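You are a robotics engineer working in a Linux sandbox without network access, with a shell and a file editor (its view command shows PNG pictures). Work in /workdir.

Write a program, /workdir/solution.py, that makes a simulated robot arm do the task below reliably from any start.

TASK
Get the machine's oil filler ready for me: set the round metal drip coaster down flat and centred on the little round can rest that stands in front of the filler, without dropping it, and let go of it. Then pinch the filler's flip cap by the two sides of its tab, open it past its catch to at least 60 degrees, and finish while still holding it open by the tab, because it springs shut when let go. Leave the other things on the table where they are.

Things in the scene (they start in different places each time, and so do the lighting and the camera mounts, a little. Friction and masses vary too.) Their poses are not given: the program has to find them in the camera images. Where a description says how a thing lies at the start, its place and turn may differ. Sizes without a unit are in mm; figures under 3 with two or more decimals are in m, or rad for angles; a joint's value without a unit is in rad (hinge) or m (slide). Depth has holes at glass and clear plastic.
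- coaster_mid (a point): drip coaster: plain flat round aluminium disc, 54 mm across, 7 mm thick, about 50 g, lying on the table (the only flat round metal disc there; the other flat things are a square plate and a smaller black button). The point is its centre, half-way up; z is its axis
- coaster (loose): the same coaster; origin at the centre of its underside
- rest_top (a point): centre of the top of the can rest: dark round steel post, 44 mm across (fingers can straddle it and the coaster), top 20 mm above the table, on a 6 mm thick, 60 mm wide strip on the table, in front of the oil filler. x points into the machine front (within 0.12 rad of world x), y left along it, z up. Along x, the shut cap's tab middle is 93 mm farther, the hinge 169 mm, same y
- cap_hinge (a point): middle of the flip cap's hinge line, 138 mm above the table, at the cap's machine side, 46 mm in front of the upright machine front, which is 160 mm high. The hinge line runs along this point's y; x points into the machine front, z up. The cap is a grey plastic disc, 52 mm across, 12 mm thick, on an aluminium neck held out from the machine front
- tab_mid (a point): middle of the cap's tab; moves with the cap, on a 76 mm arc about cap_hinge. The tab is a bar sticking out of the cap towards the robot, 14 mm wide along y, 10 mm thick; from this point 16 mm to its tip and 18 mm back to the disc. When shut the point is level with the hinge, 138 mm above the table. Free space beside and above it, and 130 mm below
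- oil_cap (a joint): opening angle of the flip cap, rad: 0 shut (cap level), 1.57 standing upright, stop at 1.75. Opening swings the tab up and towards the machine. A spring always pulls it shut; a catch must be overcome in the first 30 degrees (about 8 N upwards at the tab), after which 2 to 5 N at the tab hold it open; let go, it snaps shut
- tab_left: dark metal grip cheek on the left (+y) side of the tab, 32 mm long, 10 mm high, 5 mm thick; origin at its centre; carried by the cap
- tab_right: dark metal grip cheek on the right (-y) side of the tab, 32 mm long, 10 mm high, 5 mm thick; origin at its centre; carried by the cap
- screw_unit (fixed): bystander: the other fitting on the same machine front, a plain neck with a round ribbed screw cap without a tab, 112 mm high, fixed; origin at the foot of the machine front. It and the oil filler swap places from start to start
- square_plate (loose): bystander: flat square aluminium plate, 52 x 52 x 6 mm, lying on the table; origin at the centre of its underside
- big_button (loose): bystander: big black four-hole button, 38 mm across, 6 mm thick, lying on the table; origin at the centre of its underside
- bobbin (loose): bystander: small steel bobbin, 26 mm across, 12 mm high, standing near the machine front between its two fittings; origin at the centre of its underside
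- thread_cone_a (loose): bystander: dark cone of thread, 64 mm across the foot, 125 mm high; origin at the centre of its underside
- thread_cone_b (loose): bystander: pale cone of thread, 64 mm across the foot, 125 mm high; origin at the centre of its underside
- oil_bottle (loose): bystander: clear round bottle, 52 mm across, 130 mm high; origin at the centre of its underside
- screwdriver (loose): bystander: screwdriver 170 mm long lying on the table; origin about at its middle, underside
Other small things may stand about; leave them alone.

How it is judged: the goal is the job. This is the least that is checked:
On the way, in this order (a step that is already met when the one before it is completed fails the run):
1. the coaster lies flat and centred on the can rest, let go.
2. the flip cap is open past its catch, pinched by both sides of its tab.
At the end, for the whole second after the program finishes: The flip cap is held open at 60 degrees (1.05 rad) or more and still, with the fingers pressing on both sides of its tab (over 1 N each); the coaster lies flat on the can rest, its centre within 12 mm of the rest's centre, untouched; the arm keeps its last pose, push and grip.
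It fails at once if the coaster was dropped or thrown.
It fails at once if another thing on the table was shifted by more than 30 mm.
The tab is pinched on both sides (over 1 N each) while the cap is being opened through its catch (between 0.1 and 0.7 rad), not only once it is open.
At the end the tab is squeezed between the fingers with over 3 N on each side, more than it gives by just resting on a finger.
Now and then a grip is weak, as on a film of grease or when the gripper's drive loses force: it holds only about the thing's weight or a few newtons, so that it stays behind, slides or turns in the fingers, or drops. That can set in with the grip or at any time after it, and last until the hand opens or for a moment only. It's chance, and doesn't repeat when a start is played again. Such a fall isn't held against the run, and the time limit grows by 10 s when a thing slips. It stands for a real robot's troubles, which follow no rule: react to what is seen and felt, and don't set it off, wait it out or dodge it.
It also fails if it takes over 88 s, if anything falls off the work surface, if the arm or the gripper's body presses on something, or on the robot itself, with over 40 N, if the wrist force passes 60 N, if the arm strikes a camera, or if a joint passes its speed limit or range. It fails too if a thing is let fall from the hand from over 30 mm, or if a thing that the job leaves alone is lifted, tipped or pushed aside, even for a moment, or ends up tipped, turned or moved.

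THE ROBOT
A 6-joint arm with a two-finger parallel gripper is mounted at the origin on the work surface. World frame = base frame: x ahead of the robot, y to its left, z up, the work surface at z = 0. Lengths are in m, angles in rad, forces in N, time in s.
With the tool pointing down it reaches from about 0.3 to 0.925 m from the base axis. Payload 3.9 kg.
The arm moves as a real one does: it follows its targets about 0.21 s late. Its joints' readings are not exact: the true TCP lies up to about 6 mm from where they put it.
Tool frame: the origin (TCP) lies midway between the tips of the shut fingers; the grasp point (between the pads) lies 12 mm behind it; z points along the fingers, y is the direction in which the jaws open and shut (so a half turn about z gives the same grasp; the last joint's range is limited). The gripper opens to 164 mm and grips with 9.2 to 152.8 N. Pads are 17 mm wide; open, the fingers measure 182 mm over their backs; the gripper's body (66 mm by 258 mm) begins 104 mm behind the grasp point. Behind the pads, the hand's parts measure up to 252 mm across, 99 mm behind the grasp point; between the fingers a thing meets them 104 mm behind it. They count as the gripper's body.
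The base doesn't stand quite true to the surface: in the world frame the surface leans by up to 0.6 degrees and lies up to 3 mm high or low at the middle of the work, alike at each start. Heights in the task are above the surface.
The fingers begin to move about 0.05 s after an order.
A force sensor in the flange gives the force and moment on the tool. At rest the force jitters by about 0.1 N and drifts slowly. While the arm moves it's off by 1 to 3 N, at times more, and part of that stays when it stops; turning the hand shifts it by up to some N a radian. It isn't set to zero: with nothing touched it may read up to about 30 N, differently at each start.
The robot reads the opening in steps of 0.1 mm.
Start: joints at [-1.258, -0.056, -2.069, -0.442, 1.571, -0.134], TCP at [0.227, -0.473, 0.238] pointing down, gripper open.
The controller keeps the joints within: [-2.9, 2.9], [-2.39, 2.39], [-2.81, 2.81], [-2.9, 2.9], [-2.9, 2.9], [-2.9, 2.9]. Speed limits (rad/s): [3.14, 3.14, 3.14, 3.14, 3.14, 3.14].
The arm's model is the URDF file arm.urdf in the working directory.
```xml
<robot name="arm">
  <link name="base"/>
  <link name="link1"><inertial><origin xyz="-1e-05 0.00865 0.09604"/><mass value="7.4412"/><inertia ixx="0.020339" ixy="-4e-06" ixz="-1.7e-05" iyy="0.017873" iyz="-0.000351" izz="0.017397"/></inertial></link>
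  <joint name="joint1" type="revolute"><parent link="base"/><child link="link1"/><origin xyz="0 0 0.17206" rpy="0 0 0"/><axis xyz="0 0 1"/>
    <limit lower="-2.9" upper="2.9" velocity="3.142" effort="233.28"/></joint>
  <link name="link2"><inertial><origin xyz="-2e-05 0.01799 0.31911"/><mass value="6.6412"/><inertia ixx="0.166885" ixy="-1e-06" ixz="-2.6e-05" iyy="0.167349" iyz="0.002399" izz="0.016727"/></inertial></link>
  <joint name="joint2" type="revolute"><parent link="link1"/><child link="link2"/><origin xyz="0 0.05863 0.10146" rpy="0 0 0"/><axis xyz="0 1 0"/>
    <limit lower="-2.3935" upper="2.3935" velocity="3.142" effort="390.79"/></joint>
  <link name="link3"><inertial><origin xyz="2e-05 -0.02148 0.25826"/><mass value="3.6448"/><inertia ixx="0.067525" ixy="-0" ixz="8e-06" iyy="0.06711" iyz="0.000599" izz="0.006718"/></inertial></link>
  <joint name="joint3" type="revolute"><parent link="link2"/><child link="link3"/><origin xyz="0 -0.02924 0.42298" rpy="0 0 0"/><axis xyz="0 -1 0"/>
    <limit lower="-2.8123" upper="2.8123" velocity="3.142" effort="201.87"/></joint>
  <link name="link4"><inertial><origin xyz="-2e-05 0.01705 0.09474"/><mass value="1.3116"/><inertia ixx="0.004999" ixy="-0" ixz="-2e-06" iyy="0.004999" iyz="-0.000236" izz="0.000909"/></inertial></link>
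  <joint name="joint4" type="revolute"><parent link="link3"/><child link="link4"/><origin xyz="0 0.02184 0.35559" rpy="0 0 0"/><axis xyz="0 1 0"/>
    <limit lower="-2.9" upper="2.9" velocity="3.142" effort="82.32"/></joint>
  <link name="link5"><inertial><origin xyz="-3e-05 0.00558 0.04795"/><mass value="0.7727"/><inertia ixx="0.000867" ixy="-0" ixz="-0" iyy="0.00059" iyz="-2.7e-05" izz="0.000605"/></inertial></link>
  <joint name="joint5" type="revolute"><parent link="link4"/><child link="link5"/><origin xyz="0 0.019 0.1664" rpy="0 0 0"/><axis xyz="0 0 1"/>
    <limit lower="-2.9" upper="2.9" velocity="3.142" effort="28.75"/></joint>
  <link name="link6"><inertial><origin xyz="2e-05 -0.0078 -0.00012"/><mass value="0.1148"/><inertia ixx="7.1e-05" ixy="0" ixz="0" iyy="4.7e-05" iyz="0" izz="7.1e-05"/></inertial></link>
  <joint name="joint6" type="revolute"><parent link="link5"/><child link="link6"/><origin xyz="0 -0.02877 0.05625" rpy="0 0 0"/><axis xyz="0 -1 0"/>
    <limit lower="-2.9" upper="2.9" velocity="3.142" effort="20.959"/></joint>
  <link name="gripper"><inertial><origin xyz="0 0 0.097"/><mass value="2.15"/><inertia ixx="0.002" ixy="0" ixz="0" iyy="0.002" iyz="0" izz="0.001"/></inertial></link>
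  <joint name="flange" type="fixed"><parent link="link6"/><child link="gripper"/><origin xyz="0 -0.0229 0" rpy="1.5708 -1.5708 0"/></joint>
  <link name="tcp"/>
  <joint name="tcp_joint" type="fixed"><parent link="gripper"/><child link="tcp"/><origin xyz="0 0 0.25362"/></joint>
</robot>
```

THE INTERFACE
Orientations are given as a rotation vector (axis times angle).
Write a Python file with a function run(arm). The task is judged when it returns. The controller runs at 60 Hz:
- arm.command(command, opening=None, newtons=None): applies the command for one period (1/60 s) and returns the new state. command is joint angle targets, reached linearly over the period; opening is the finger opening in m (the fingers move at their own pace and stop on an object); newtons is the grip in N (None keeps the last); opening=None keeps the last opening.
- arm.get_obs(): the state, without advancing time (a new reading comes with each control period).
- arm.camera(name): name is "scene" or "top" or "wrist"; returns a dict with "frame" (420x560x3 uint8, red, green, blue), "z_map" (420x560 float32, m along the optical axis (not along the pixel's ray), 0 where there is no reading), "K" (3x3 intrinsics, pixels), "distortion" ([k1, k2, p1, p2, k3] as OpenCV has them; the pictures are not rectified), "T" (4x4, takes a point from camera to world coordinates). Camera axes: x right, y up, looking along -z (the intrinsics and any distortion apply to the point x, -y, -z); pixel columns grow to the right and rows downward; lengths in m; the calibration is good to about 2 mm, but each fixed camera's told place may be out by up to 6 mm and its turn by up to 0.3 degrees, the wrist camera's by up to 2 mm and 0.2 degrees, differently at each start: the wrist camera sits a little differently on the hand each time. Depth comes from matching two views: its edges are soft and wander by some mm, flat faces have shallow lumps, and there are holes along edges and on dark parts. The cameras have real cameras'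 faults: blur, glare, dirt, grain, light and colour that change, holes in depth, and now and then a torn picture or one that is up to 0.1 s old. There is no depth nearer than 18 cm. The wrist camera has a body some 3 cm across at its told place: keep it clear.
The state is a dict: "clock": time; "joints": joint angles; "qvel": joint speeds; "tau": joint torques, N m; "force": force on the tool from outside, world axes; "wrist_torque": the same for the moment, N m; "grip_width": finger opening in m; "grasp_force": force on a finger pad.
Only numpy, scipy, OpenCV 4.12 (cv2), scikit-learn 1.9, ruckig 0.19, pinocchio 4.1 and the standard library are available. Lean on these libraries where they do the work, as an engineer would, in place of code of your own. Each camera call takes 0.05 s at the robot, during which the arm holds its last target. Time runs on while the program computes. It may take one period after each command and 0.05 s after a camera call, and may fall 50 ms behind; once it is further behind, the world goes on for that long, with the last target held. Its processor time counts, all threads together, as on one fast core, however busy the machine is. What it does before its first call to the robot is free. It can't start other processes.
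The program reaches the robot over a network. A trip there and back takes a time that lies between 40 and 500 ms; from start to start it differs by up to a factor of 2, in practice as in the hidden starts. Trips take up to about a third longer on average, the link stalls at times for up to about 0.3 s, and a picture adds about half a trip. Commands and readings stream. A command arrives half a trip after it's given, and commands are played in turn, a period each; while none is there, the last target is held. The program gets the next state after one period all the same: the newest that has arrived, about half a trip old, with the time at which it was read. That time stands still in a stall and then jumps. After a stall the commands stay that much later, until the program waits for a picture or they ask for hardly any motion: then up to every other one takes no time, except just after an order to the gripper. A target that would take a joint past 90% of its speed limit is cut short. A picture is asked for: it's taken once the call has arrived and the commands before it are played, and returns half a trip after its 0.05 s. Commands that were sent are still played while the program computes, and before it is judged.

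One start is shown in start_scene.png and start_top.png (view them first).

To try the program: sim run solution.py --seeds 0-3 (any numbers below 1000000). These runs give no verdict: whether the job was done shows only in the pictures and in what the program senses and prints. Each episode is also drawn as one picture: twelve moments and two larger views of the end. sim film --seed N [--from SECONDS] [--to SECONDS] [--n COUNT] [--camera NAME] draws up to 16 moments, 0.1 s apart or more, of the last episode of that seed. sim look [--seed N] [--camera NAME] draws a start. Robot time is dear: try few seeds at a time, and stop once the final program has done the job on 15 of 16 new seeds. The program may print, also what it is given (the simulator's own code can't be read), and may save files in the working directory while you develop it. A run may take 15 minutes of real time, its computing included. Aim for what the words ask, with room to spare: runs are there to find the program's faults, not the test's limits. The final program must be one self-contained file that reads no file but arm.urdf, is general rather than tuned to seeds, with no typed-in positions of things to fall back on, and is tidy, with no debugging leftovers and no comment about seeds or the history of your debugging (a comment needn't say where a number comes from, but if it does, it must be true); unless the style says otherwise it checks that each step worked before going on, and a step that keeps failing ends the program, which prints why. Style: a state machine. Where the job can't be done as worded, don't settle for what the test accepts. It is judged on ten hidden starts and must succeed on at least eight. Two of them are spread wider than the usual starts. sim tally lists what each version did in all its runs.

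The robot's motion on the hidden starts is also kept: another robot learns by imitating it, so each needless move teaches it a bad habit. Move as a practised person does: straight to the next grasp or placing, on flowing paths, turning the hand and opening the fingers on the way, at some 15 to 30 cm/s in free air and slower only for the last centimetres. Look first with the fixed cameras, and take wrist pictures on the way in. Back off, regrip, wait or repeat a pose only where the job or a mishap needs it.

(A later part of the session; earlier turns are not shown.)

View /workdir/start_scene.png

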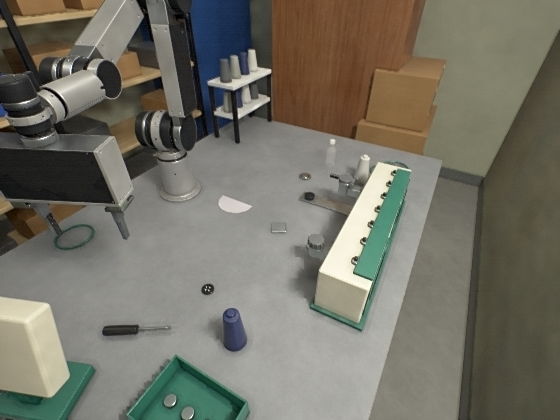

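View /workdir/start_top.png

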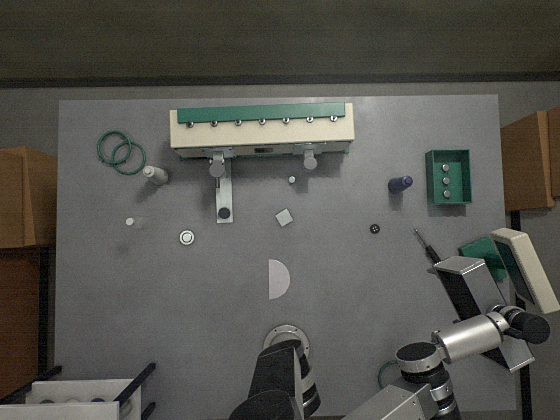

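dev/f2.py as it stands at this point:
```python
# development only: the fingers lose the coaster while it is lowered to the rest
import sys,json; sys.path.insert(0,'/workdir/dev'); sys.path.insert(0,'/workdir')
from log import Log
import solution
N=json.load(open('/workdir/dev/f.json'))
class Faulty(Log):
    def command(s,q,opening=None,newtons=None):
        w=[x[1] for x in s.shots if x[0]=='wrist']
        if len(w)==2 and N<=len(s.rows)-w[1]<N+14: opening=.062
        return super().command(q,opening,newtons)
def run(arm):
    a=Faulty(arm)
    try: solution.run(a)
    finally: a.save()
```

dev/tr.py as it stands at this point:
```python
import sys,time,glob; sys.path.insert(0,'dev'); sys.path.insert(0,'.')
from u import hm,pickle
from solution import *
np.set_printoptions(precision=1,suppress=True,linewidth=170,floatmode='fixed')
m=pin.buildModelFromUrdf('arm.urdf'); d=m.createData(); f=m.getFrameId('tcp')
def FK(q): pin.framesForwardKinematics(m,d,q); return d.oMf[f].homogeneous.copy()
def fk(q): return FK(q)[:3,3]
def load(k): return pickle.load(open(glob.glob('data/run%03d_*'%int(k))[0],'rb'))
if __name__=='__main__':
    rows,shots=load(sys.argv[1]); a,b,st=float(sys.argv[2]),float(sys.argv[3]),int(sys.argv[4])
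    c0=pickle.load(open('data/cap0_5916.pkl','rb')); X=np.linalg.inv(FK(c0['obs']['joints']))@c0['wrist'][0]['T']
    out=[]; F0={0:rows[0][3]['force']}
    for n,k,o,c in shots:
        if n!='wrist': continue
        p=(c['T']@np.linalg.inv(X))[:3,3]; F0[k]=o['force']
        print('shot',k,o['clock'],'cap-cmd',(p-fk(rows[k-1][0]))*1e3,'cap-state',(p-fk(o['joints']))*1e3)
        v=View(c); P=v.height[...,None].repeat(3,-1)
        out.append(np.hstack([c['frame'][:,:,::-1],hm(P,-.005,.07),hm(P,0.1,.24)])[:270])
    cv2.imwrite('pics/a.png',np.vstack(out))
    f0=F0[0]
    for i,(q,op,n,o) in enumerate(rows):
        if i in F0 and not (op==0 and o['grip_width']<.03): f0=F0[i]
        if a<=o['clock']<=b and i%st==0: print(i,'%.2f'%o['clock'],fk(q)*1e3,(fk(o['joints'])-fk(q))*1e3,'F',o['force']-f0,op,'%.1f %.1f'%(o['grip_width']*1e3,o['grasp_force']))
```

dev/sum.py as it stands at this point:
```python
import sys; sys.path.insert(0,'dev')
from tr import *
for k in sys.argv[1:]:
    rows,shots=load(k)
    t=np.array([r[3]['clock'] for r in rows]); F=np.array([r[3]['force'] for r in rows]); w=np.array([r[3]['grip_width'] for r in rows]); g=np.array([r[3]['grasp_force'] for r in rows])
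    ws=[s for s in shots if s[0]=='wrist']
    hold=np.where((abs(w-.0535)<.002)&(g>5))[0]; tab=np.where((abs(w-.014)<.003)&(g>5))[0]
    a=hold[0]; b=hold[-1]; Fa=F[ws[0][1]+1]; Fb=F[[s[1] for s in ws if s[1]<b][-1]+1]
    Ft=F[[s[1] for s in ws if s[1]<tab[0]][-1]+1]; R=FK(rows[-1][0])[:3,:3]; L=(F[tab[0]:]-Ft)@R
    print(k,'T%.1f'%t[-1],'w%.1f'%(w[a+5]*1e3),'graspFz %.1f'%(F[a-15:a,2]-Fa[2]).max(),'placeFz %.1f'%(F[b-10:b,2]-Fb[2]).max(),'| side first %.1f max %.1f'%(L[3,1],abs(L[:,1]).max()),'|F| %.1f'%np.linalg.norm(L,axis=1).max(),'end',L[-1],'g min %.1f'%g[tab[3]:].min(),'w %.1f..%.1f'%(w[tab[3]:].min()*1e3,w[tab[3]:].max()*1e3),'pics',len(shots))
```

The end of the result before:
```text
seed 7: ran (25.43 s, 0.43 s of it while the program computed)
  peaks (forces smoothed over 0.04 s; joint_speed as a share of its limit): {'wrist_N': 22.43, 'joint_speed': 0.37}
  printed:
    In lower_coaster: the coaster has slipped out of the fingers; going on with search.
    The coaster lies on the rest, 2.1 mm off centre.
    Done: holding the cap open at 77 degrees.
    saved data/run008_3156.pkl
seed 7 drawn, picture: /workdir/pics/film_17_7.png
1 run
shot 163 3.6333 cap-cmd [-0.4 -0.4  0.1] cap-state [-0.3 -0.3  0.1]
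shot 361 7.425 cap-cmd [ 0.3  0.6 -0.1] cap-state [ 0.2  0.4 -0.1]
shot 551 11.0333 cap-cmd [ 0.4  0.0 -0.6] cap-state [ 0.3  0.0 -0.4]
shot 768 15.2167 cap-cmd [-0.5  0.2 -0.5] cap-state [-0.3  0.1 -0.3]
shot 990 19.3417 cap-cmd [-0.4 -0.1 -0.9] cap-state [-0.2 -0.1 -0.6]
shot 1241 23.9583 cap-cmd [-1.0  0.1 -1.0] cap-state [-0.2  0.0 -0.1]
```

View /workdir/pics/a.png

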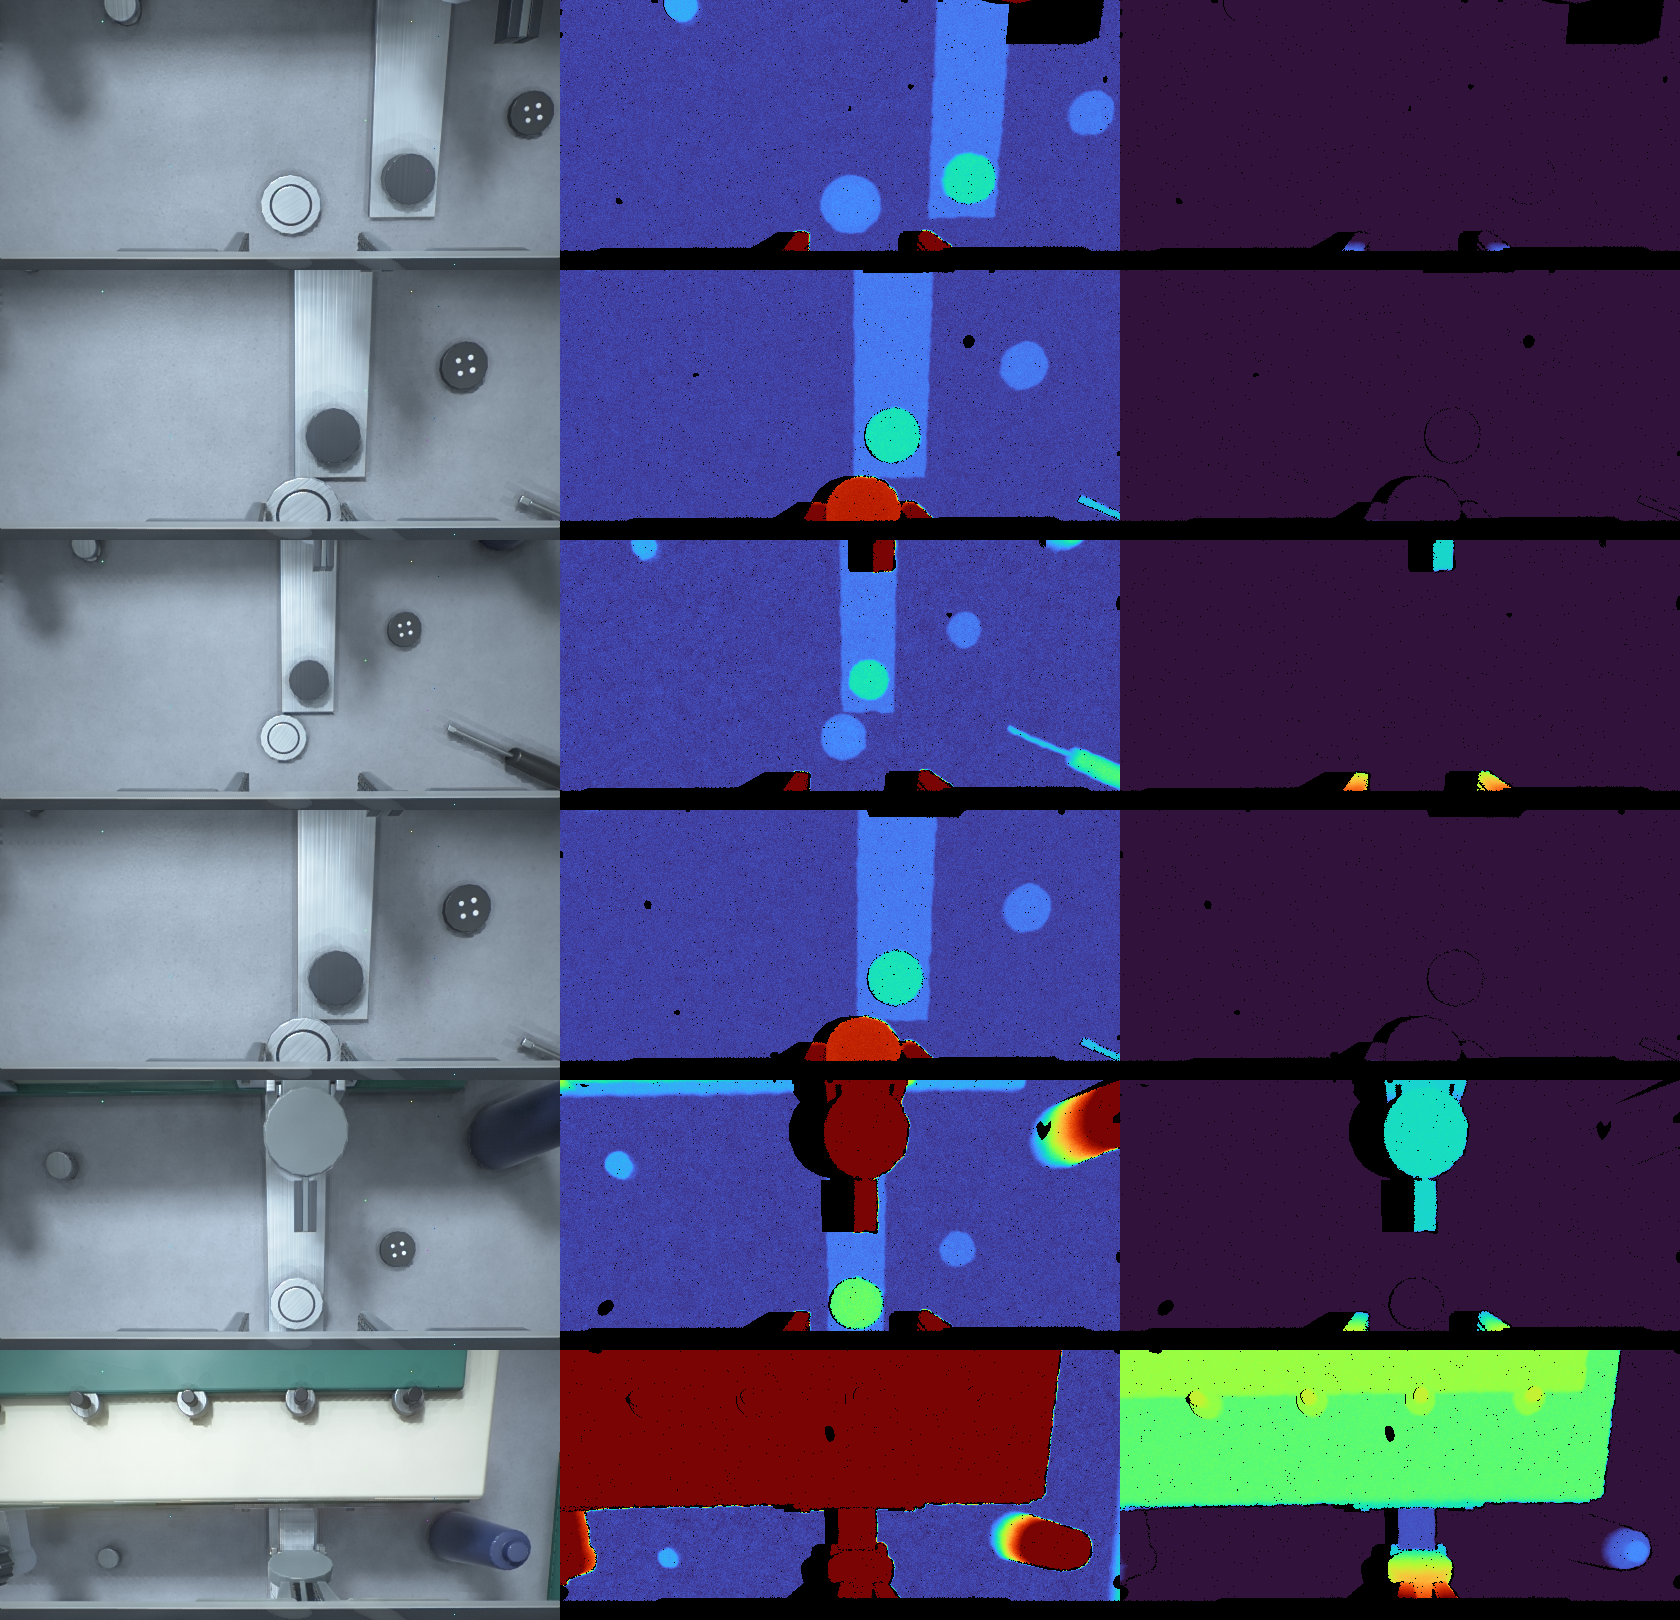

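```bash
cd /workdir; echo 0 > dev/f.json; sim run dev/f2.py --seeds 1-1; python dev/tr.py 9 0 0 6 >/dev/null; cp pics/a.png pics/b.png; echo 19 > dev/f.json; sim run dev/f2.py --seeds 2-2; python dev/tr.py 10 0 0 6 > /dev/null; python -c "
import cv2,numpy as np
a,b=cv2.imread('pics/b.png'),cv2.imread('pics/a.png')
cv2.imwrite('pics/a.png',np.vstack([a[540:1350,:1120],b[540:1350,:1120]]))"
```

View /workdir/pics/a.png

```text
seed 1: ran (21.42 s, 0.33 s of it while the program computed)
  peaks (forces smoothed over 0.04 s; joint_speed as a share of its limit): {'wrist_N': 22.92, 'joint_speed': 0.29}
  printed:
    In carry_coaster: the coaster has slipped out of the fingers; going on with search.
    The coaster lies on the rest, 1.1 mm off centre.
    Done: holding the cap open at 76 degrees.
    saved data/run009_1627.pkl
seed 1 drawn, picture: /workdir/pics/film_18_1.png
1 run
seed 2: ran (23.86 s, 0.42 s of it while the program computed)
  peaks (forces smoothed over 0.04 s; joint_speed as a share of its limit): {'wrist_N': 22.61, 'joint_speed': 0.41}
  printed:
    In lower_coaster: the coaster has slipped out of the fingers; going on with search.
    The coaster lies on the rest, 1.1 mm off centre.
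    Done: holding the cap open at 76 degrees.
    saved data/run010_443.pkl
seed 2 drawn, picture: /workdir/pics/film_19_2.png
1 run
```

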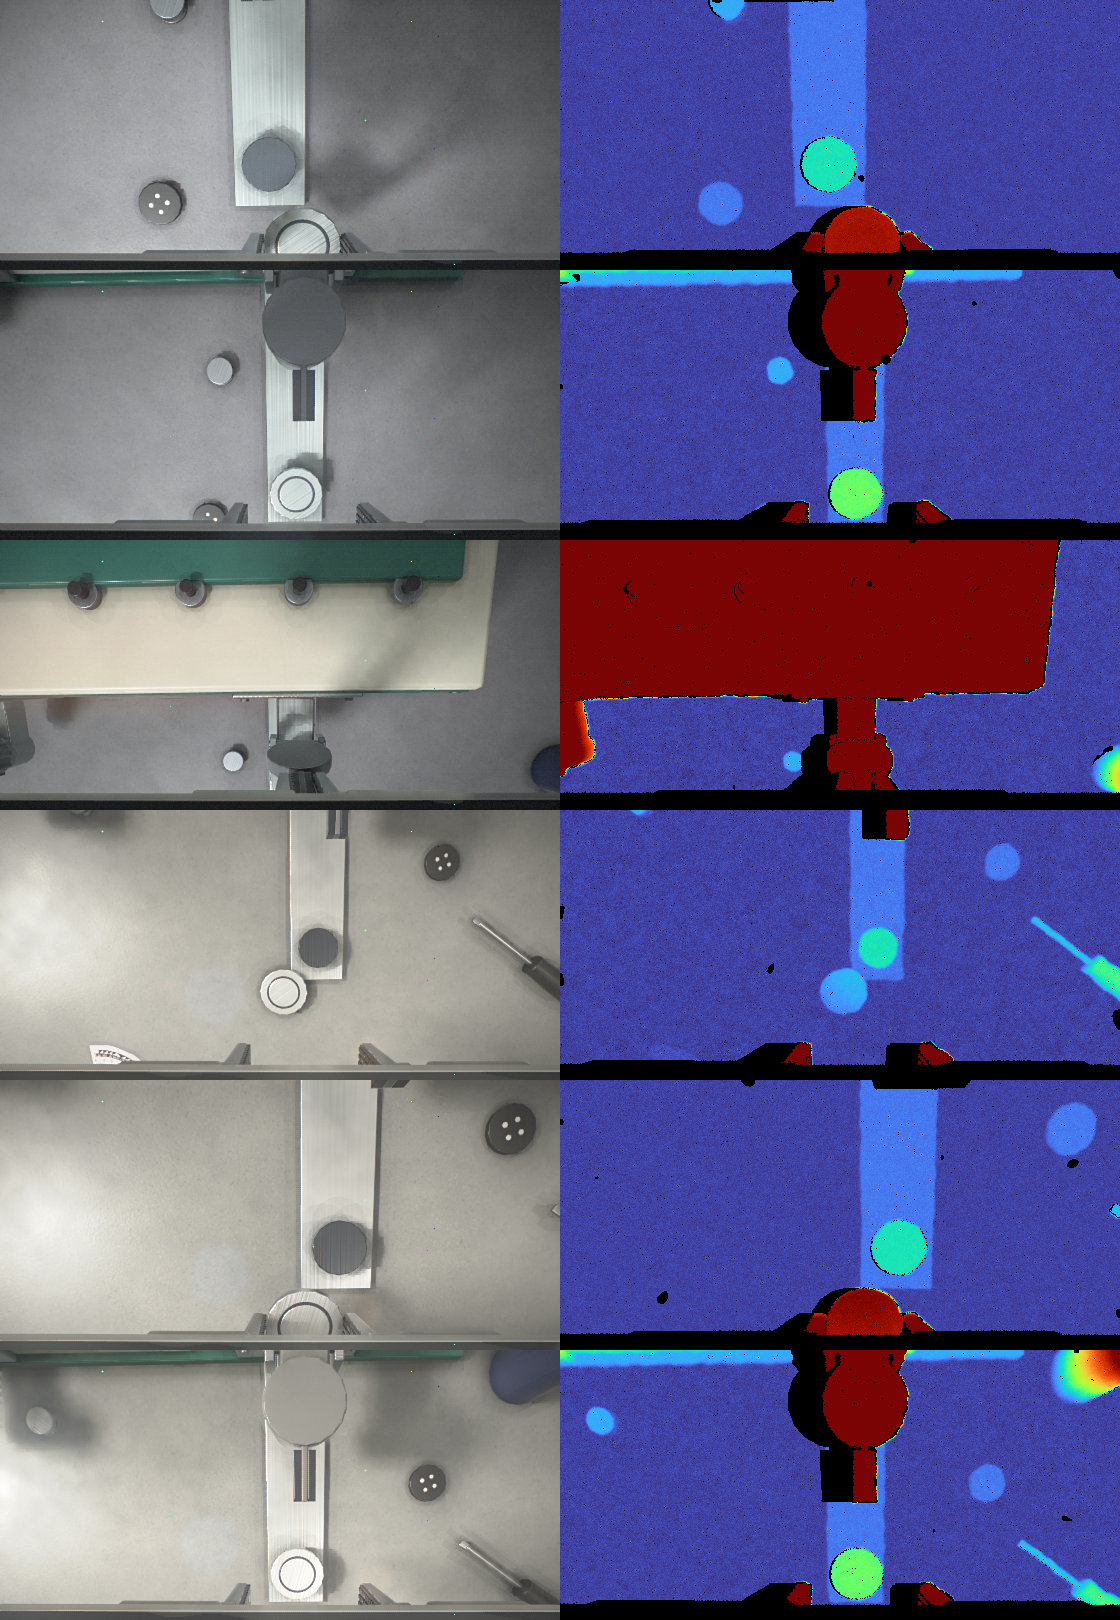

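```bash
cd /workdir; python dev/tr.py 9 4.2 6.4 3 | cut -c1-130; python dev/sum.py 8 9 10; cat -n solution.py
```

```text
shot 149 3.125 cap-cmd [-0.4 -0.3  0.2] cap-state [-0.2 -0.1  0.1]
shot 423 8.0333 cap-cmd [-0.1  0.6 -0.6] cap-state [-0.0  0.3 -0.3]
shot 653 12.2833 cap-cmd [ 0.3 -0.5 -0.0] cap-state [ 0.2 -0.3 -0.0]
shot 841 15.6917 cap-cmd [-0.4  0.0 -0.9] cap-state [-0.2  0.0 -0.5]
shot 1085 20.0417 cap-cmd [-0.8  0.0 -0.7] cap-state [-0.2 -0.0 -0.1]
210 4.21 [ 510.0 -276.0    3.2] [ 0.5 -0.5 15.9] F [ 0.9 -0.3 -0.8] 0.076 76.0 0.0
213 4.26 [ 510.0 -276.0    3.2] [ 0.5 -0.4 12.9] F [ 0.7 -0.4 -0.1] 0.076 76.0 0.0
216 4.31 [ 510.0 -276.0    3.2] [ 0.5 -0.4 10.2] F [ 1.1  0.0 -0.4] 0.076 76.0 0.0
219 4.36 [ 510.0 -276.0    3.2] [ 0.4 -0.3  7.7] F [ 0.7  0.3 -0.2] 0.076 76.0 0.0
222 4.40 [ 510.0 -276.0    3.2] [ 0.3 -0.2  6.0] F [ 0.4  0.1 -0.0] 0.076 76.0 0.0
225 4.45 [ 510.0 -276.0    3.2] [ 0.2 -0.2  4.2] F [ 0.4 -0.3 -0.4] 0.076 76.0 0.0
228 4.51 [ 510.0 -276.0    3.2] [ 0.2 -0.1  2.7] F [ 0.8 -0.2 -0.5] 0.0 76.0 0.0
231 4.56 [ 510.0 -276.0    3.2] [ 0.1 -0.1  1.9] F [ 0.8  0.2 -0.3] 0.0 76.0 0.0
234 4.61 [ 510.0 -276.0    3.2] [ 0.1 -0.1  1.3] F [ 0.6  0.0 -0.1] 0.0 76.0 0.0
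237 4.64 [ 510.0 -276.0    3.2] [ 0.1 -0.1  1.0] F [ 0.7 -0.2  0.2] 0.0 76.0 0.0
240 4.71 [ 510.0 -276.0    3.2] [ 0.1 -0.1  0.7] F [ 0.6 -0.3 -0.1] 0.0 73.6 0.0
243 4.76 [ 510.0 -276.0    3.2] [ 0.1 -0.1  0.5] F [ 0.8 -0.0  0.1] 0.0 67.8 0.0
246 4.81 [ 510.0 -276.0    3.2] [ 0.1 -0.1  0.4] F [0.6 0.2 0.2] 0.0 61.1 0.0
249 4.86 [ 510.0 -276.0    3.2] [ 0.1 -0.1  0.3] F [ 0.1 -0.0  0.7] 0.0 53.8 0.7
252 4.91 [ 510.0 -276.0    3.2] [ 0.1 -0.1  0.3] F [0.3 0.3 1.4] 0.0 53.2 15.0
255 4.96 [ 510.0 -276.0    3.3] [ 0.2 -0.1  0.2] F [0.0 0.3 1.9] 0.0 53.2 15.0
258 5.01 [ 510.0 -276.0    4.0] [ 0.2 -0.1 -0.6] F [0.0 0.5 2.2] 0.0 53.2 15.0
261 5.06 [ 510.0 -276.0    6.0] [ 0.2 -0.1 -2.6] F [0.9 0.1 1.3] 0.0 53.2 15.0
264 5.11 [ 509.9 -275.8    9.7] [ 0.2 -0.2 -6.3] F [ 0.9 -0.2  0.7] 0.0 53.7 2.9
267 5.16 [ 509.7 -275.5   15.1] [  0.4  -0.6 -11.8] F [ 0.8 -0.1  0.4] 0.0 53.7 2.0
270 5.21 [ 509.2 -274.5   22.2] [  0.9  -1.5 -18.9] F [ 0.9 -0.1  0.6] 0.0 53.8 1.9
273 5.26 [ 508.1 -272.5   30.8] [  1.9  -3.5 -27.5] F [0.8 0.1 0.0] 0.0 53.8 1.9
276 5.30 [ 505.9 -268.5   40.4] [  3.9  -7.3 -36.9] F [ 0.7 -0.2 -0.6] 0.0 53.8 1.9
279 5.36 [ 502.1 -261.5   49.7] [  7.2 -14.0 -44.8] F [ 0.8 -0.4 -1.4] 0.0 53.7 1.9
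282 5.41 [ 496.6 -251.4   56.5] [ 12.4 -23.9 -49.0] F [ 0.6 -0.9 -2.3] 0.0 53.1 0.4
285 5.46 [ 490.2 -239.4   59.6] [ 18.5 -35.2 -48.3] F [ 0.8 -0.3 -2.3] 0.0 39.3 0.0
288 5.51 [ 483.6 -227.3   60.0] [ 24.8 -46.6 -43.2] F [ 0.7 -0.4 -2.3] 0.0 24.5 0.0
291 5.56 [ 477.3 -215.8   60.0] [ 30.8 -56.8 -36.1] F [ 2.5 -1.6 -0.9] 0.0 10.2 0.0
294 5.60 [ 471.8 -205.5   60.0] [ 35.4 -64.8 -29.6] F [ 1.3 -1.1 -1.2] 0.0 4.2 0.0
297 5.66 [ 467.0 -196.8   60.0] [ 37.5 -68.0 -20.8] F [ 2.0 -1.9  0.2] 0.0 1.3 0.0
300 5.71 [ 463.1 -189.5   60.0] [ 38.0 -68.4 -14.3] F [ 1.3 -2.0 -0.4] 0.0 0.4 0.0
303 5.76 [ 460.0 -183.8   60.0] [ 36.6 -65.5  -9.3] F [ 1.1 -0.9  0.5] 0.0 0.4 0.0
306 5.81 [ 457.7 -179.7   60.0] [ 33.8 -60.1  -5.9] F [ 0.8 -1.1  0.7] 0.0 0.4 0.0
309 5.86 [ 456.3 -177.1   60.0] [ 29.6 -52.6  -3.9] F [ 0.9 -0.3  0.1] 0.0 0.4 0.0
312 5.90 [ 455.6 -175.8   60.0] [ 25.8 -45.7  -2.7] F [-0.1  0.8 -0.1] 0.0 0.4 0.0
315 5.96 [ 455.5 -175.5   60.0] [ 20.2 -35.5  -1.5] F [-0.2  0.3 -0.6] 0.0 0.4 0.0
318 6.01 [ 455.4 -175.5   60.0] [ 15.7 -27.4  -0.9] F [ 0.3  0.8 -0.1] 0.076 0.4 0.0
321 6.05 [ 455.4 -175.5   60.0] [ 12.4 -21.5  -0.6] F [0.7 0.4 0.3] 0.076 0.4 0.0
324 6.11 [ 455.4 -175.5   60.0] [  8.6 -14.7  -0.3] F [-0.1  1.5 -0.5] 0.076 0.4 0.0
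327 6.16 [ 455.4 -175.5   60.0] [  6.1 -10.3  -0.2] F [ 0.5  1.0 -0.7] 0.076 0.4 0.0
330 6.20 [ 455.4 -175.5   60.0] [ 4.5 -7.5 -0.1] F [-0.2  1.2 -0.1] 0.076 0.6 0.0
333 6.26 [ 455.4 -175.5   60.0] [ 2.9 -4.8 -0.0] F [ 0.3  0.9 -0.3] 0.076 5.5 0.0
336 6.31 [ 455.5 -175.5   60.1] [ 2.0 -3.2 -0.1] F [ 0.5  0.2 -0.5] 0.076 12.0 0.0
339 6.36 [ 455.5 -176.0   60.6] [ 1.3 -1.6 -0.6] F [ 0.5  0.2 -0.6] 0.076 19.0 0.0
8 T23.5 w52.9 graspFz 0.5 placeFz 10.6 | side first 3.2 max 9.0 |F| 23.5 end [-5.7  0.4  0.7] g min 20.0 w 13.9..13.9 pics 7
9 T19.8 w53.2 graspFz 1.2 placeFz 7.1 | side first 2.9 max 8.4 |F| 23.4 end [-5.8  0.1 -0.3] g min 20.0 w 13.9..13.9 pics 6
10 T22.2 w53.3 graspFz 0.0 placeFz 5.0 | side first 1.9 max 7.0 |F| 24.2 end [-5.7 -0.9 -0.4] g min 20.0 w 13.9..13.9 pics 7
     1	"""Set the drip coaster on the can rest, then open the oil filler's flip cap and hold it.
     2	
     3	The top camera gives the layout; a wrist picture before each grasp or placing gives the
     4	last millimetres. The hand points down throughout, so a pose is (x, y, z, yaw) of the
     5	TCP, and the cap's tab swivels between the pads as they carry it along its arc.
     6	Units are m, rad, N and s. A "height" is measured from the table, a "z" in the world.
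     7	"""
     8	from collections import Counter, namedtuple
     9	
    10	import cv2
    11	import numpy as np
    12	import pinocchio as pin
    13	import ruckig
    14	from scipy import ndimage
    15	from scipy.interpolate import BSpline
    16	
    17	cv2.setNumThreads(1)
    18	
    19	# The things.
    20	COASTER_RADIUS, COASTER_THICKNESS = 0.027, 0.007
    21	REST_RADIUS, REST_HEIGHT = 0.022, 0.020
    22	REST_TO_TAB, REST_TO_FRONT = 0.093, 0.215
    23	TAB_LENGTH, TAB_WIDTH, TAB_TO_CAP, TAB_TO_HINGE = 0.032, 0.014, 0.044, 0.076
    24	CAP_RADIUS, CAP_THICKNESS, CAP_TOP = 0.026, 0.012, 0.144
    25	MACHINE_HEIGHT, BOTTLE_HEIGHT = 0.160, 0.130
    26	
    27	# The robot.
    28	DT = 1 / 60
    29	PAD_CENTRE = 0.012                   # behind the TCP
    30	BODY_HALF, BODY_ABOVE_TCP = (0.033, 0.129), 0.111
    31	REACH = 0.28, 0.9                    # from the base axis
    32	EASY_REACH = 0.38                    # paths bow outwards to keep about this far from the base
    33	MAX_TWIST = np.radians(95)           # of the hand on the arm; keeps its camera off the forearm
    34	TURN_ARM = 0.18                      # path length that a turn of one radian counts for
    35	SPEED, CREEP_SPEED, ARC_SPEED = 0.28, 0.04, 0.06
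    36	ACCELERATION, JERK = 0.7, 5.0
    37	CLEARANCE = 0.025
    38	
    39	# The job.
    40	COASTER_OPENING, COASTER_GRIP = 0.076, 15.0
    41	TIP_GAP = 0.0018                     # fingertips above the coaster's underside
    42	CARRY_HEIGHT = 0.06
    43	CONVINCING = 0.9                     # a candidate's score that needs no second camera
    44	CENTRED, FLAT = 0.005, np.radians(4)
    45	TAB_OPENING, TAB_GRIP = 0.036, 20.0
    46	PINCH_RADIUS = TAB_TO_HINGE + 0.003
    47	OPEN_ANGLE, OPEN_ENOUGH, NEARLY_SHUT = np.radians([78, 69, 17])
    48	GIVE = 1e-4                          # m/s per N by which the hand yields to the tab
    49	MAX_TRIES = 5
    50	
    51	Candidate = namedtuple("Candidate", "score xy height")  # something that may be the coaster
    52	Face = namedtuple("Face", "xy z height slope")  # of a flat top face, at its centre
    53	
    54	
    55	class StepFailed(Exception):
    56	    """A step did not work; `resume` is the state that tries to put it right."""
    57	
    58	    def __init__(self, why, resume):
    59	        super().__init__(why)
    60	        self.resume = resume
    61	
    62	
    63	def axes(yaw):
    64	    """The forward and left unit vectors of a heading, as rows."""
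    65	    return np.array([[np.cos(yaw), np.sin(yaw)], [-np.sin(yaw), np.cos(yaw)]])
    66	
    67	
    68	def square_grid(half, cell):
    69	    """Offsets (x, y) of the cells of a square grid about its centre; rows run along x."""
    70	    n = round(half / cell)
    71	    return np.dstack(np.mgrid[-n:n + 1, -n:n + 1] * cell)
    72	
    73	
    74	def fit_plane(xy, z):
    75	    """Coefficients (a, b, c) of z = a x + b y + c, ignoring outliers."""
    76	    terms = np.c_[xy, np.ones(len(z))]
    77	    error = z - np.median(z)
    78	    for _ in range(5):
    79	        keep = abs(error) <= 3 * np.median(abs(error))
    80	        plane = np.linalg.lstsq(terms[keep], z[keep], rcond=None)[0]
    81	        error = z - terms @ plane
    82	    return plane
    83	
    84	
    85	# ---------------------------------------------------------------------------- seeing
    86	
    87	class View:
    88	    """One picture as world points, with their heights above the table seen in it."""
    89	
    90	    _rays = {}
    91	
    92	    def __init__(self, shot):
    93	        self.K, self.T = shot["K"], shot["T"]
    94	        self.distortion = np.asarray(shot["distortion"], float)
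    95	        self.grey = cv2.cvtColor(shot["frame"], cv2.COLOR_RGB2GRAY).astype(np.float32)
    96	        depth = np.where(shot["z_map"] > 0, shot["z_map"], np.nan).astype(np.float32)
    97	        self.xyz = cv2.transform(self._pixel_rays(depth.shape) * depth[..., None], self.T[:3])
    98	        self.xy = self.xyz[..., :2]
    99	        p = self.xyz[::4, ::4].reshape(-1, 3)
   100	        p = p[(abs(p[:, 2]) < 0.03) & (p[:, 0] > 0.1) & (np.hypot(p[:, 0], p[:, 1]) < 0.8)]
   101	        self.table = fit_plane(p[:, :2], p[:, 2]) if len(p) > 100 else np.zeros(3)
   102	        self.height = (self.xyz[..., 2] - self.table_z(self.xy)).astype(np.float32)
   103	
   104	    def _pixel_rays(self, shape):
   105	        key = self.K.tobytes()
   106	        if key not in self._rays:
   107	            pixels = np.dstack(np.indices(shape, np.float32)[::-1]).reshape(-1, 1, 2)
   108	            n = cv2.undistortPoints(pixels, self.K, self.distortion).reshape(*shape, 2)
   109	            self._rays[key] = np.dstack([n[..., 0], -n[..., 1], np.full(shape, -1, np.float32)])
   110	        return self._rays[key]
   111	
   112	    def table_z(self, xy):
   113	        return xy @ self.table[:2] + self.table[2]
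   114	
   115	    def plan(self, image, grid, height, interpolation=cv2.INTER_LINEAR):
   116	        """`image` resampled on a regular xy grid that lies in a plane at the given height(s)."""
   117	        first = [0, 1, 0], [0, 0, 1]
   118	        z = self.table_z(grid[first]) + np.broadcast_to(height, grid.shape[:2])[first]
   119	        origin, down, across = np.c_[grid[first], z, np.ones(3)]
   120	        to_world = np.c_[across - origin, down - origin, origin]
   121	        to_camera = np.diag([1, -1, -1]) @ np.linalg.solve(self.T, to_world)[:3]
   122	        maps = cv2.initUndistortRectifyMap(self.K, self.distortion, np.linalg.inv(to_camera),
   123	                                           np.eye(3), grid.shape[1::-1], cv2.CV_32FC1)
   124	        return cv2.remap(image, *maps, interpolation, borderMode=cv2.BORDER_REPLICATE)
   125	
   126	
   127	def find_filler(view):
   128	    """The rest's xy and the machine's yaw from a picture of the whole table, or None."""
   129	    tall = (view.height > MACHINE_HEIGHT - 0.01) & (view.height < 0.2) & (view.xy[..., 0] > 0.35)
   130	    labels, count = ndimage.label(ndimage.binary_opening(tall, np.ones((3, 3))))
   131	    if not count:
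   132	        return None
   133	    top = view.xy[labels == 1 + np.bincount(labels.ravel())[1:].argmax()]
   134	    yaw = (np.radians(cv2.minAreaRect(top)[2]) + np.pi / 4) % (np.pi / 2) - np.pi / 4
   135	    (front, right), (_, left) = np.percentile(top @ axes(yaw).T, [1, 99], axis=0)
   136	    x, y = np.moveaxis(view.xy @ axes(yaw).T, -1, 0)
   137	    alongside = (y > right + 0.01) & (y < left - 0.01)
   138	    face = alongside & (abs(x - front) < 0.015) & (abs(view.height - MACHINE_HEIGHT / 2) < 0.05)
   139	    cap_x = front - REST_TO_FRONT + REST_TO_TAB + TAB_TO_CAP
   140	    cap = alongside & (abs(x - cap_x) < 0.03) & (abs(view.height - CAP_TOP) < 0.014)
   141	    if face.sum() < 100 or cap.sum() < 40:
   142	        return None
   143	    rest = np.array([front - REST_TO_FRONT, np.median(y[cap])]) @ axes(yaw)
   144	    post = view.xy[abs(view.height - REST_HEIGHT - 0.002) < 0.008]
   145	    for _ in range(3):
   146	        near = post[np.linalg.norm(post - rest, axis=1) < REST_RADIUS + 0.012]
   147	        if len(near) < 25:
   148	            return None
   149	        rest = near.mean(axis=0)
   150	    dx, dy = cv2.fitLine(view.xy[face], cv2.DIST_HUBER, 0.003, 1e-4, 1e-4).ravel()[:2]
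   151	    return rest.astype(float), float(np.arctan(-dx / dy))
   152	
   153	
   154	def find_coasters(view, rest):
   155	    """Flat round things of the coaster's size as Candidates, the most convincing first."""
   156	    cell = 0.002
   157	    grid = np.dstack(np.mgrid[0.15:0.78:cell, -0.62:0.62:cell])
   158	    offsets = square_grid(0.045, cell)
   159	    radius = np.linalg.norm(offsets, axis=-1)
   160	    double_angle = 2 * np.arctan2(offsets[..., 1], offsets[..., 0])
   161	
   162	    def ring_mean(image, inner, outer, weight=1):
   163	        ring = (radius >= inner) & (radius <= outer)
   164	        return cv2.filter2D(image, -1, (ring * weight / ring.sum()).astype(np.float32))
   165	
   166	    def roundness(image, noise, inner, outer):
   167	        """How well the edges in a ring about each cell run round that cell, up to 1."""
   168	        gx, gy = (cv2.Sobel(cv2.GaussianBlur(image, (0, 0), 1), -1, *d) for d in ((0, 1), (1, 0)))
   169	        power = gx * gx + gy * gy
   170	        power += max(4 * np.median(power[::4, ::4]), noise ** 2)
   171	        return (ring_mean((gx * gx - gy * gy) / power, inner, outer, np.cos(double_angle))
   172	                + ring_mean(2 * gx * gy / power, inner, outer, np.sin(double_angle)))
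   173	
   174	    grey = view.plan(view.grey, grid, COASTER_THICKNESS)
   175	    height = cv2.medianBlur(np.clip(np.nan_to_num(view.height), -0.01, 0.05), 3)
   176	    height = view.plan(height, grid, COASTER_THICKNESS)
   177	    rim = COASTER_RADIUS - 0.003, COASTER_RADIUS + 0.003
   178	    score = np.maximum(roundness(grey, 4, *rim), roundness(height, 0.003, *rim))
   179	    score += 0.4 * roundness(grey, 4, 0.008, 0.022)
   180	    seen = view.plan(np.isfinite(view.height).astype(np.float32), grid, COASTER_THICKNESS)
   181	    top = ring_mean(height, 0, 0.02) / np.maximum(ring_mean(seen, 0, 0.02), 0.3)
   182	    step = top - ring_mean(height, 0.033, 0.045)
   183	    bare_rest = (np.linalg.norm(grid - rest, axis=-1) < 0.035) & (top < REST_HEIGHT + 0.004)
   184	    peaks = (score == ndimage.maximum_filter(score, 21)) & (score > 0.6)
   185	    distance = np.linalg.norm(grid, axis=-1)
   186	    peaks &= (step > 0.002) & (top < 0.032) & ~bare_rest & (distance > REACH[0]) & (distance < REACH[1])
   187	    brightness = ring_mean(grey, 0, 0.016) / (ring_mean(grey, 0.033, 0.045) + 1)
   188	    score -= 20 * abs(step - COASTER_THICKNESS) + np.clip(0.85 - brightness, 0, 0.25)
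   189	    found = map(Candidate, score[peaks], grid[peaks], np.maximum(top[peaks], COASTER_THICKNESS))
   190	    return sorted(found, key=lambda candidate: -candidate.score)
   191	
   192	
   193	def find_obstacles(view):
   194	    """Rows (x, y, height) for whatever stands on the table, leaving the robot out."""
   195	    robot = ndimage.binary_dilation(view.height > 0.215, iterations=5)
< truncated lines 248-543 >
...f tare(self):
   492	        self.free_force = np.array(self.robot.state["force"])
   493	
   494	    def load(self):
   495	        """The force on the hand from what it touches."""
   496	        return self.robot.state["force"] - self.free_force
   497	
   498	    # -- the coaster
   499	
   500	    def obstacles_around(self, xy):
   501	        """The obstacles, less the low points that belong to a coaster lying at `xy`."""
   502	        far = np.linalg.norm(self.obstacles[:, :2] - xy, axis=1) > COASTER_RADIUS + 0.012
   503	        return self.obstacles[far | (self.obstacles[:, 2] > 0.04)]
   504	
   505	    def roomy_pose(self, xy, z, obstacles, preferred_yaw):
   506	        """The grasp pose nearest the preferred yaw that leaves the hand room, or None."""
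   507	        yaws = self.yaw + np.radians(np.arange(-150, 151, 7.5))
   508	        yaws = yaws[abs(yaws - np.arctan2(xy[1], xy[0])) < MAX_TWIST]
   509	        poses = np.c_[np.tile([*xy, z - COASTER_THICKNESS + TIP_GAP], (len(yaws), 1)), yaws]
   510	        room = clearance(poses, obstacles)
   511	        best = np.argmax(np.minimum(room, CLEARANCE) - 0.006 * abs(yaws - preferred_yaw))
   512	        return poses[best] if room[best] > -0.005 else None
   513	
   514	    def plan_grasp(self, view, coaster):
   515	        """Choose how to take the coaster as seen in a wrist view; a leaning one by its level rims."""
   516	        yaw = self.robot.pose[3]
   517	        if np.linalg.norm(coaster.slope) > 2 * FLAT:
   518	            yaw = (np.arctan2(*coaster.slope[::-1]) + np.pi / 2) % np.pi - np.pi / 2
   519	        self.obstacles = self.obstacles_around(coaster.xy)
   520	        nearby = np.r_[self.obstacles, find_neighbours(view, coaster.xy)]
   521	        self.grasp_pose = self.roomy_pose(coaster.xy, coaster.z, nearby, yaw)
   522	        if self.grasp_pose is None:
   523	            raise StepFailed("there is no room for the hand at the coaster", None)
   524	
   525	    def coaster_lost(self):
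   526	        state = self.robot.state
   527	        held = state["grasp_force"] > 0.05 and state["grip_width"] > 0.004
   528	        if held:
   529	            self.last_place = self.robot.actual_pose()
   530	        return not held
   531	
   532	    def check_coaster(self):
   533	        if self.coaster_lost():
   534	            raise StepFailed("the coaster has slipped out of the fingers", self.search)
   535	
   536	    def is_placed(self, coaster):
   537	        return np.linalg.norm(coaster.xy - self.rest) < CENTRED and np.linalg.norm(coaster.slope) < FLAT
   538	
   539	    def survey(self):
   540	        view = self.robot.picture("top")
   541	        filler = find_filler(view)
   542	        if filler is None:
   543	            raise StepFailed("the oil filler and its rest are not to be seen", self.survey)
   544	        self.rest, self.yaw = filler
   545	        self.obstacles = find_obstacles(view)
   546	        found = find_coasters(view, self.rest)
   547	        if not found or found[0].score < CONVINCING:
   548	            found += find_coasters(self.robot.picture("scene"), self.rest)
   549	        self.candidates = sorted(found, key=lambda candidate: -candidate.score)[:3]
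   550	        if not self.candidates:
   551	            raise StepFailed("the coaster is not to be seen", self.survey)
   552	        return self.approach_coaster
   553	
   554	    def approach_coaster(self):
   555	        """To a place just above the best candidate, to measure it and plan the grasp."""
   556	        robot = self.robot
   557	        _, xy, height = self.candidates.pop(0)
   558	        obstacles = self.obstacles_around(xy)
   559	        grasp = self.roomy_pose(xy, height, obstacles, self.yaw)
   560	        if grasp is None:
   561	            raise StepFailed("there is no room for the hand at the coaster", self.next_look())
   562	        self.last_place = grasp
   563	        robot.opening = COASTER_OPENING
   564	        lookout = grasp + np.r_[-0.015 * axes(grasp[3])[0], 0.073, 0]
   565	        robot.follow(route(robot.pose, lookout, obstacles))
   566	        view, coaster = self.look(lambda v: fit_disc(v, COASTER_RADIUS, xy, height))
   567	        if coaster is None:
   568	            raise StepFailed("what lies here does not look like the coaster", self.search)
   569	        self.plan_grasp(view, coaster)
   570	        return self.straddle_coaster
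   571	
   572	    def next_look(self):
   573	        return self.approach_coaster if self.candidates else self.clear_the_view
   574	
   575	    def straddle_coaster(self):
   576	        robot = self.robot
   577	        self.tare()
   578	        self.last_place = self.grasp_pose
   579	        path = route(robot.pose, self.grasp_pose, self.obstacles, drop=0.02)
   580	        if not robot.follow(path, creep=0.01, stop_if=lambda: self.load()[2] > 12):
   581	            raise StepFailed("the fingers met something on the way down", self.search)
   582	        return self.grip_coaster
   583	
   584	    def grip_coaster(self):
   585	        self.robot.close(COASTER_GRIP)
   586	        if not self.robot.holds(2 * COASTER_RADIUS):
   587	            raise StepFailed("the fingers missed the coaster", self.search)
   588	        if not self.robot.firm():
   589	            self.robot.release(COASTER_OPENING)
   590	            raise StepFailed("the grip is weak", self.grip_coaster)
   591	        self.candidates = []
   592	        return self.carry_coaster
   593	
   594	    def carry_coaster(self):
   595	        """To a place just short of the rest, from where both it and the coaster can be seen."""
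   596	        robot = self.robot
   597	        side = np.clip((robot.pose[:2] - self.rest) @ axes(self.yaw)[1], -0.03, 0.03)
   598	        lookout = np.r_[self.rest + np.array([-0.05, side]) @ axes(self.yaw), CARRY_HEIGHT, self.yaw]
   599	        arrived = robot.follow(route(robot.pose, lookout, self.obstacles), stop_if=self.coaster_lost)
   600	        self.check_coaster()
   601	        return self.lower_coaster if arrived else self.carry_coaster
   602	
   603	    def lower_coaster(self):
   604	        """Bring the coaster, as it is seen to sit in the hand, down onto the rest."""
   605	        robot = self.robot
   606	        view, rest = self.look(lambda v: fit_disc(v, REST_RADIUS, self.rest, REST_HEIGHT, reach=0.035))
   607	        self.check_coaster()
   608	        if rest is None:
   609	            raise StepFailed("the rest is not to be seen", self.lower_coaster)
   610	        self.rest = rest.xy
   611	        self.tare()
   612	        tcp = robot.actual_pose()[:3]
   613	        top = tcp + [0, 0, COASTER_THICKNESS - TIP_GAP]
   614	        held = fit_disc(view, COASTER_RADIUS, top[:2], top[2] - view.table_z(top[:2]),
   615	                        reach=0.008, least_seen=0.25)
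   616	        if held is not None:
   617	            top = np.r_[held.xy, held.z]
   618	        goal = np.r_[tcp + np.r_[rest.xy, rest.z + COASTER_THICKNESS] - top, self.yaw]
   619	        path = curve(robot.pose, raised(goal, goal[2] + 0.03), raised(goal, goal[2] + 0.012), goal)
   620	        robot.follow(path, creep=0.008, stop_if=lambda: self.load()[2] > 10 or self.coaster_lost())
   621	        self.check_coaster()
   622	        return self.set_down
   623	
   624	    def set_down(self):
   625	        """Let go once the rest is felt to carry the coaster, inching down until it does."""
   626	        robot = self.robot
   627	        robot.wait(lambda: robot.within(0.003) or self.load()[2] > 10)
   628	        for _ in range(8):
   629	            robot.wait(lambda: self.load()[2] > 2 or robot.actual_pose()[2] < robot.pose[2] + 4e-4)
   630	            self.check_coaster()
   631	            if self.load()[2] > 2 or not robot.firm():
   632	                robot.release(COASTER_OPENING)
   633	                return self.inspect
   634	            robot.follow(curve(robot.pose, robot.pose - [0, 0, 0.001, 0]))
   635	        raise StepFailed("the rest is not felt under the coaster", self.carry_coaster)
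   636	
   637	    def search(self):
   638	        """Find the coaster again after a mishap, from above the place where it was lost."""
   639	        robot, lost = self.robot, self.last_place
   640	        robot.release(COASTER_OPENING)
   641	        lookout = np.r_[lost[:2] - 0.04 * axes(lost[3])[0], 0.17, lost[3]]
   642	        robot.follow(route(robot.pose, lookout, self.obstacles))
   643	
   644	        def measure(view):
   645	            guesses = [(c.xy, c.height) for c in find_coasters(view, self.rest)[:4]]
   646	            guesses += [(lost[:2], COASTER_THICKNESS), (self.rest, REST_HEIGHT + COASTER_THICKNESS)]
   647	            return next(filter(None, (fit_disc(view, COASTER_RADIUS, *g) for g in guesses)), None)
   648	
   649	        view, coaster = self.look(measure)
   650	        if coaster is None:
   651	            raise StepFailed("the coaster is not near the hand", self.next_look())
   652	        if self.is_placed(coaster):
   653	            return self.inspect
   654	        self.plan_grasp(view, coaster)
   655	        return self.straddle_coaster
   656	
   657	    def clear_the_view(self):
   658	        """Take the arm out of the top camera's way."""
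   659	        self.robot.follow(route(self.robot.pose, self.home, self.obstacles))
   660	        self.robot.wait(lambda: self.robot.within(0.02))
   661	        return self.survey
   662	
   663	    def inspect(self):
   664	        """Rise to the tab's level; one picture from there checks the coaster and finds the cap."""
   665	        robot, (ahead, left) = self.robot, axes(self.yaw)
   666	        lookout = np.r_[self.rest + 0.012 * ahead, 0.135, self.yaw]
   667	        robot.opening = COASTER_OPENING
   668	        robot.follow(curve(robot.pose, raised(robot.pose, 0.1), lookout))
   669	        view, coaster = self.look(
   670	            lambda v: fit_disc(v, COASTER_RADIUS, self.rest, REST_HEIGHT + COASTER_THICKNESS))
   671	        if coaster is None:
   672	            raise StepFailed("the coaster is not seen on the rest", self.search)
   673	        if not self.is_placed(coaster):
   674	            self.plan_grasp(view, coaster)
   675	            raise StepFailed("the coaster is not flat and centred", self.straddle_coaster)
   676	        cap = fit_face(view, cap_outline(self.yaw), TAB_TO_CAP + TAB_LENGTH / 2,
   677	                       self.rest + (REST_TO_TAB + TAB_TO_CAP) * ahead, CAP_TOP, reach=0.012)
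   678	        if cap is None:
   679	            raise StepFailed("the cap is not to be seen", self.inspect)
   680	        print(f"The coaster lies on the rest, {np.linalg.norm(coaster.xy - self.rest) * 1e3:.1f} mm off centre.")
   681	        error = camera_side_error(view, robot.actual_pose(), robot.state["grip_width"])
   682	        self.hinge = np.r_[cap.xy + (TAB_TO_HINGE - TAB_TO_CAP) * ahead - error * left,
   683	                           cap.z - CAP_THICKNESS / 2]
   684	        self.tare()
   685	        return self.pinch_tab
   686	
   687	    # -- the cap
   688	
   689	    def arc_pose(self, angle):
   690	        """The pose that puts the pads on the tab when the cap is open by `angle`."""
   691	        xy = self.hinge[:2] - PINCH_RADIUS * np.cos(angle) * axes(self.yaw)[0]
   692	        return np.r_[xy, self.hinge[2] + PINCH_RADIUS * np.sin(angle) - PAD_CENTRE, self.yaw]
   693	
   694	    def arc_angle(self):
   695	        """How far along the arc the hand has been sent."""
   696	        from_hinge = self.robot.pose[:3] + [0, 0, PAD_CENTRE] - self.hinge
   697	        return np.arctan2(from_hinge[2], -from_hinge[:2] @ axes(self.yaw)[0])
   698	
   699	    def give_way(self):
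   700	        """An offset from the arc that slowly yields to the tab's push across the arc."""
   701	        (ahead, left), angle = axes(self.yaw), self.arc_angle()
   702	        across = np.array([[*left, 0], [*(-np.cos(angle) * ahead), np.sin(angle)]])
   703	        self.yielded = np.clip(self.yielded + GIVE * DT * across @ self.load(), -0.005, 0.005)
   704	        return np.r_[self.yielded @ across, 0]
   705	
   706	    def swing(self, start, end, stop_if):
   707	        path = np.array([self.arc_pose(angle) for angle in np.linspace(start, end, 80)])
   708	        return self.robot.follow(path, ARC_SPEED, shift=self.give_way, stop_if=stop_if)
   709	
   710	    def pinch_fault(self):
   711	        """What is wrong with the hold on the tab, or None."""
   712	        if not self.robot.holds(TAB_WIDTH):
   713	            return "the tab is not between the fingers"
   714	        if not self.robot.firm():
   715	            return "the grip is weak"
   716	        if np.linalg.norm(self.load()) > 42:
   717	            return "the cap resists too hard"
   718	        return None
   719	
   720	    def pinch_tab(self):
   721	        robot, goal = self.robot, self.arc_pose(0)
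   722	        robot.opening = TAB_OPENING
   723	        robot.follow(curve(robot.pose, raised(goal, robot.pose[2]), goal), creep=0.008)
   724	        robot.close(TAB_GRIP)
   725	        if not robot.holds(TAB_WIDTH):
   726	            raise StepFailed("the fingers missed the tab", self.inspect)
   727	        self.yielded = np.zeros(2)
   728	        for _ in range(round(2 / DT)):
   729	            if abs(self.load()[:2] @ axes(self.yaw)[1]) < TAB_GRIP / 2:
   730	                break
   731	            robot.send(goal + self.give_way())
   732	        if self.pinch_fault():
   733	            raise StepFailed(self.pinch_fault(), self.let_go)
   734	        return self.open_cap
   735	
   736	    def open_cap(self):
   737	        if not self.swing(0, OPEN_ANGLE, self.pinch_fault):
   738	            raise StepFailed(self.pinch_fault() or "the hold faltered", self.let_go)
   739	        return self.confirm
   740	
   741	    def confirm(self):
   742	        _, angle = self.look(lambda v: cap_angle(v, self.hinge, self.yaw))
   743	        if self.pinch_fault():
   744	            raise StepFailed(self.pinch_fault(), self.let_go)
   745	        if angle is None:
   746	            raise StepFailed("the cap is not to be seen", self.confirm)
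   747	        if angle < OPEN_ENOUGH:
   748	            raise StepFailed("the tab has slid in the fingers", self.let_go)
   749	        print(f"Done: holding the cap open at {np.degrees(angle):.0f} degrees.")
   750	        return None
   751	
   752	    def let_go(self):
   753	        """Ease the cap back if it is still in the fingers, and open them for a fresh pinch."""
   754	        robot = self.robot
   755	        if robot.holds(TAB_WIDTH) and self.arc_angle() > NEARLY_SHUT:
   756	            self.swing(self.arc_angle(), NEARLY_SHUT, lambda: not robot.holds(TAB_WIDTH))
   757	        robot.release(TAB_OPENING)
   758	        return self.pinch_tab
   759	
   760	
   761	def run(arm):
   762	    Job(arm).run()
```

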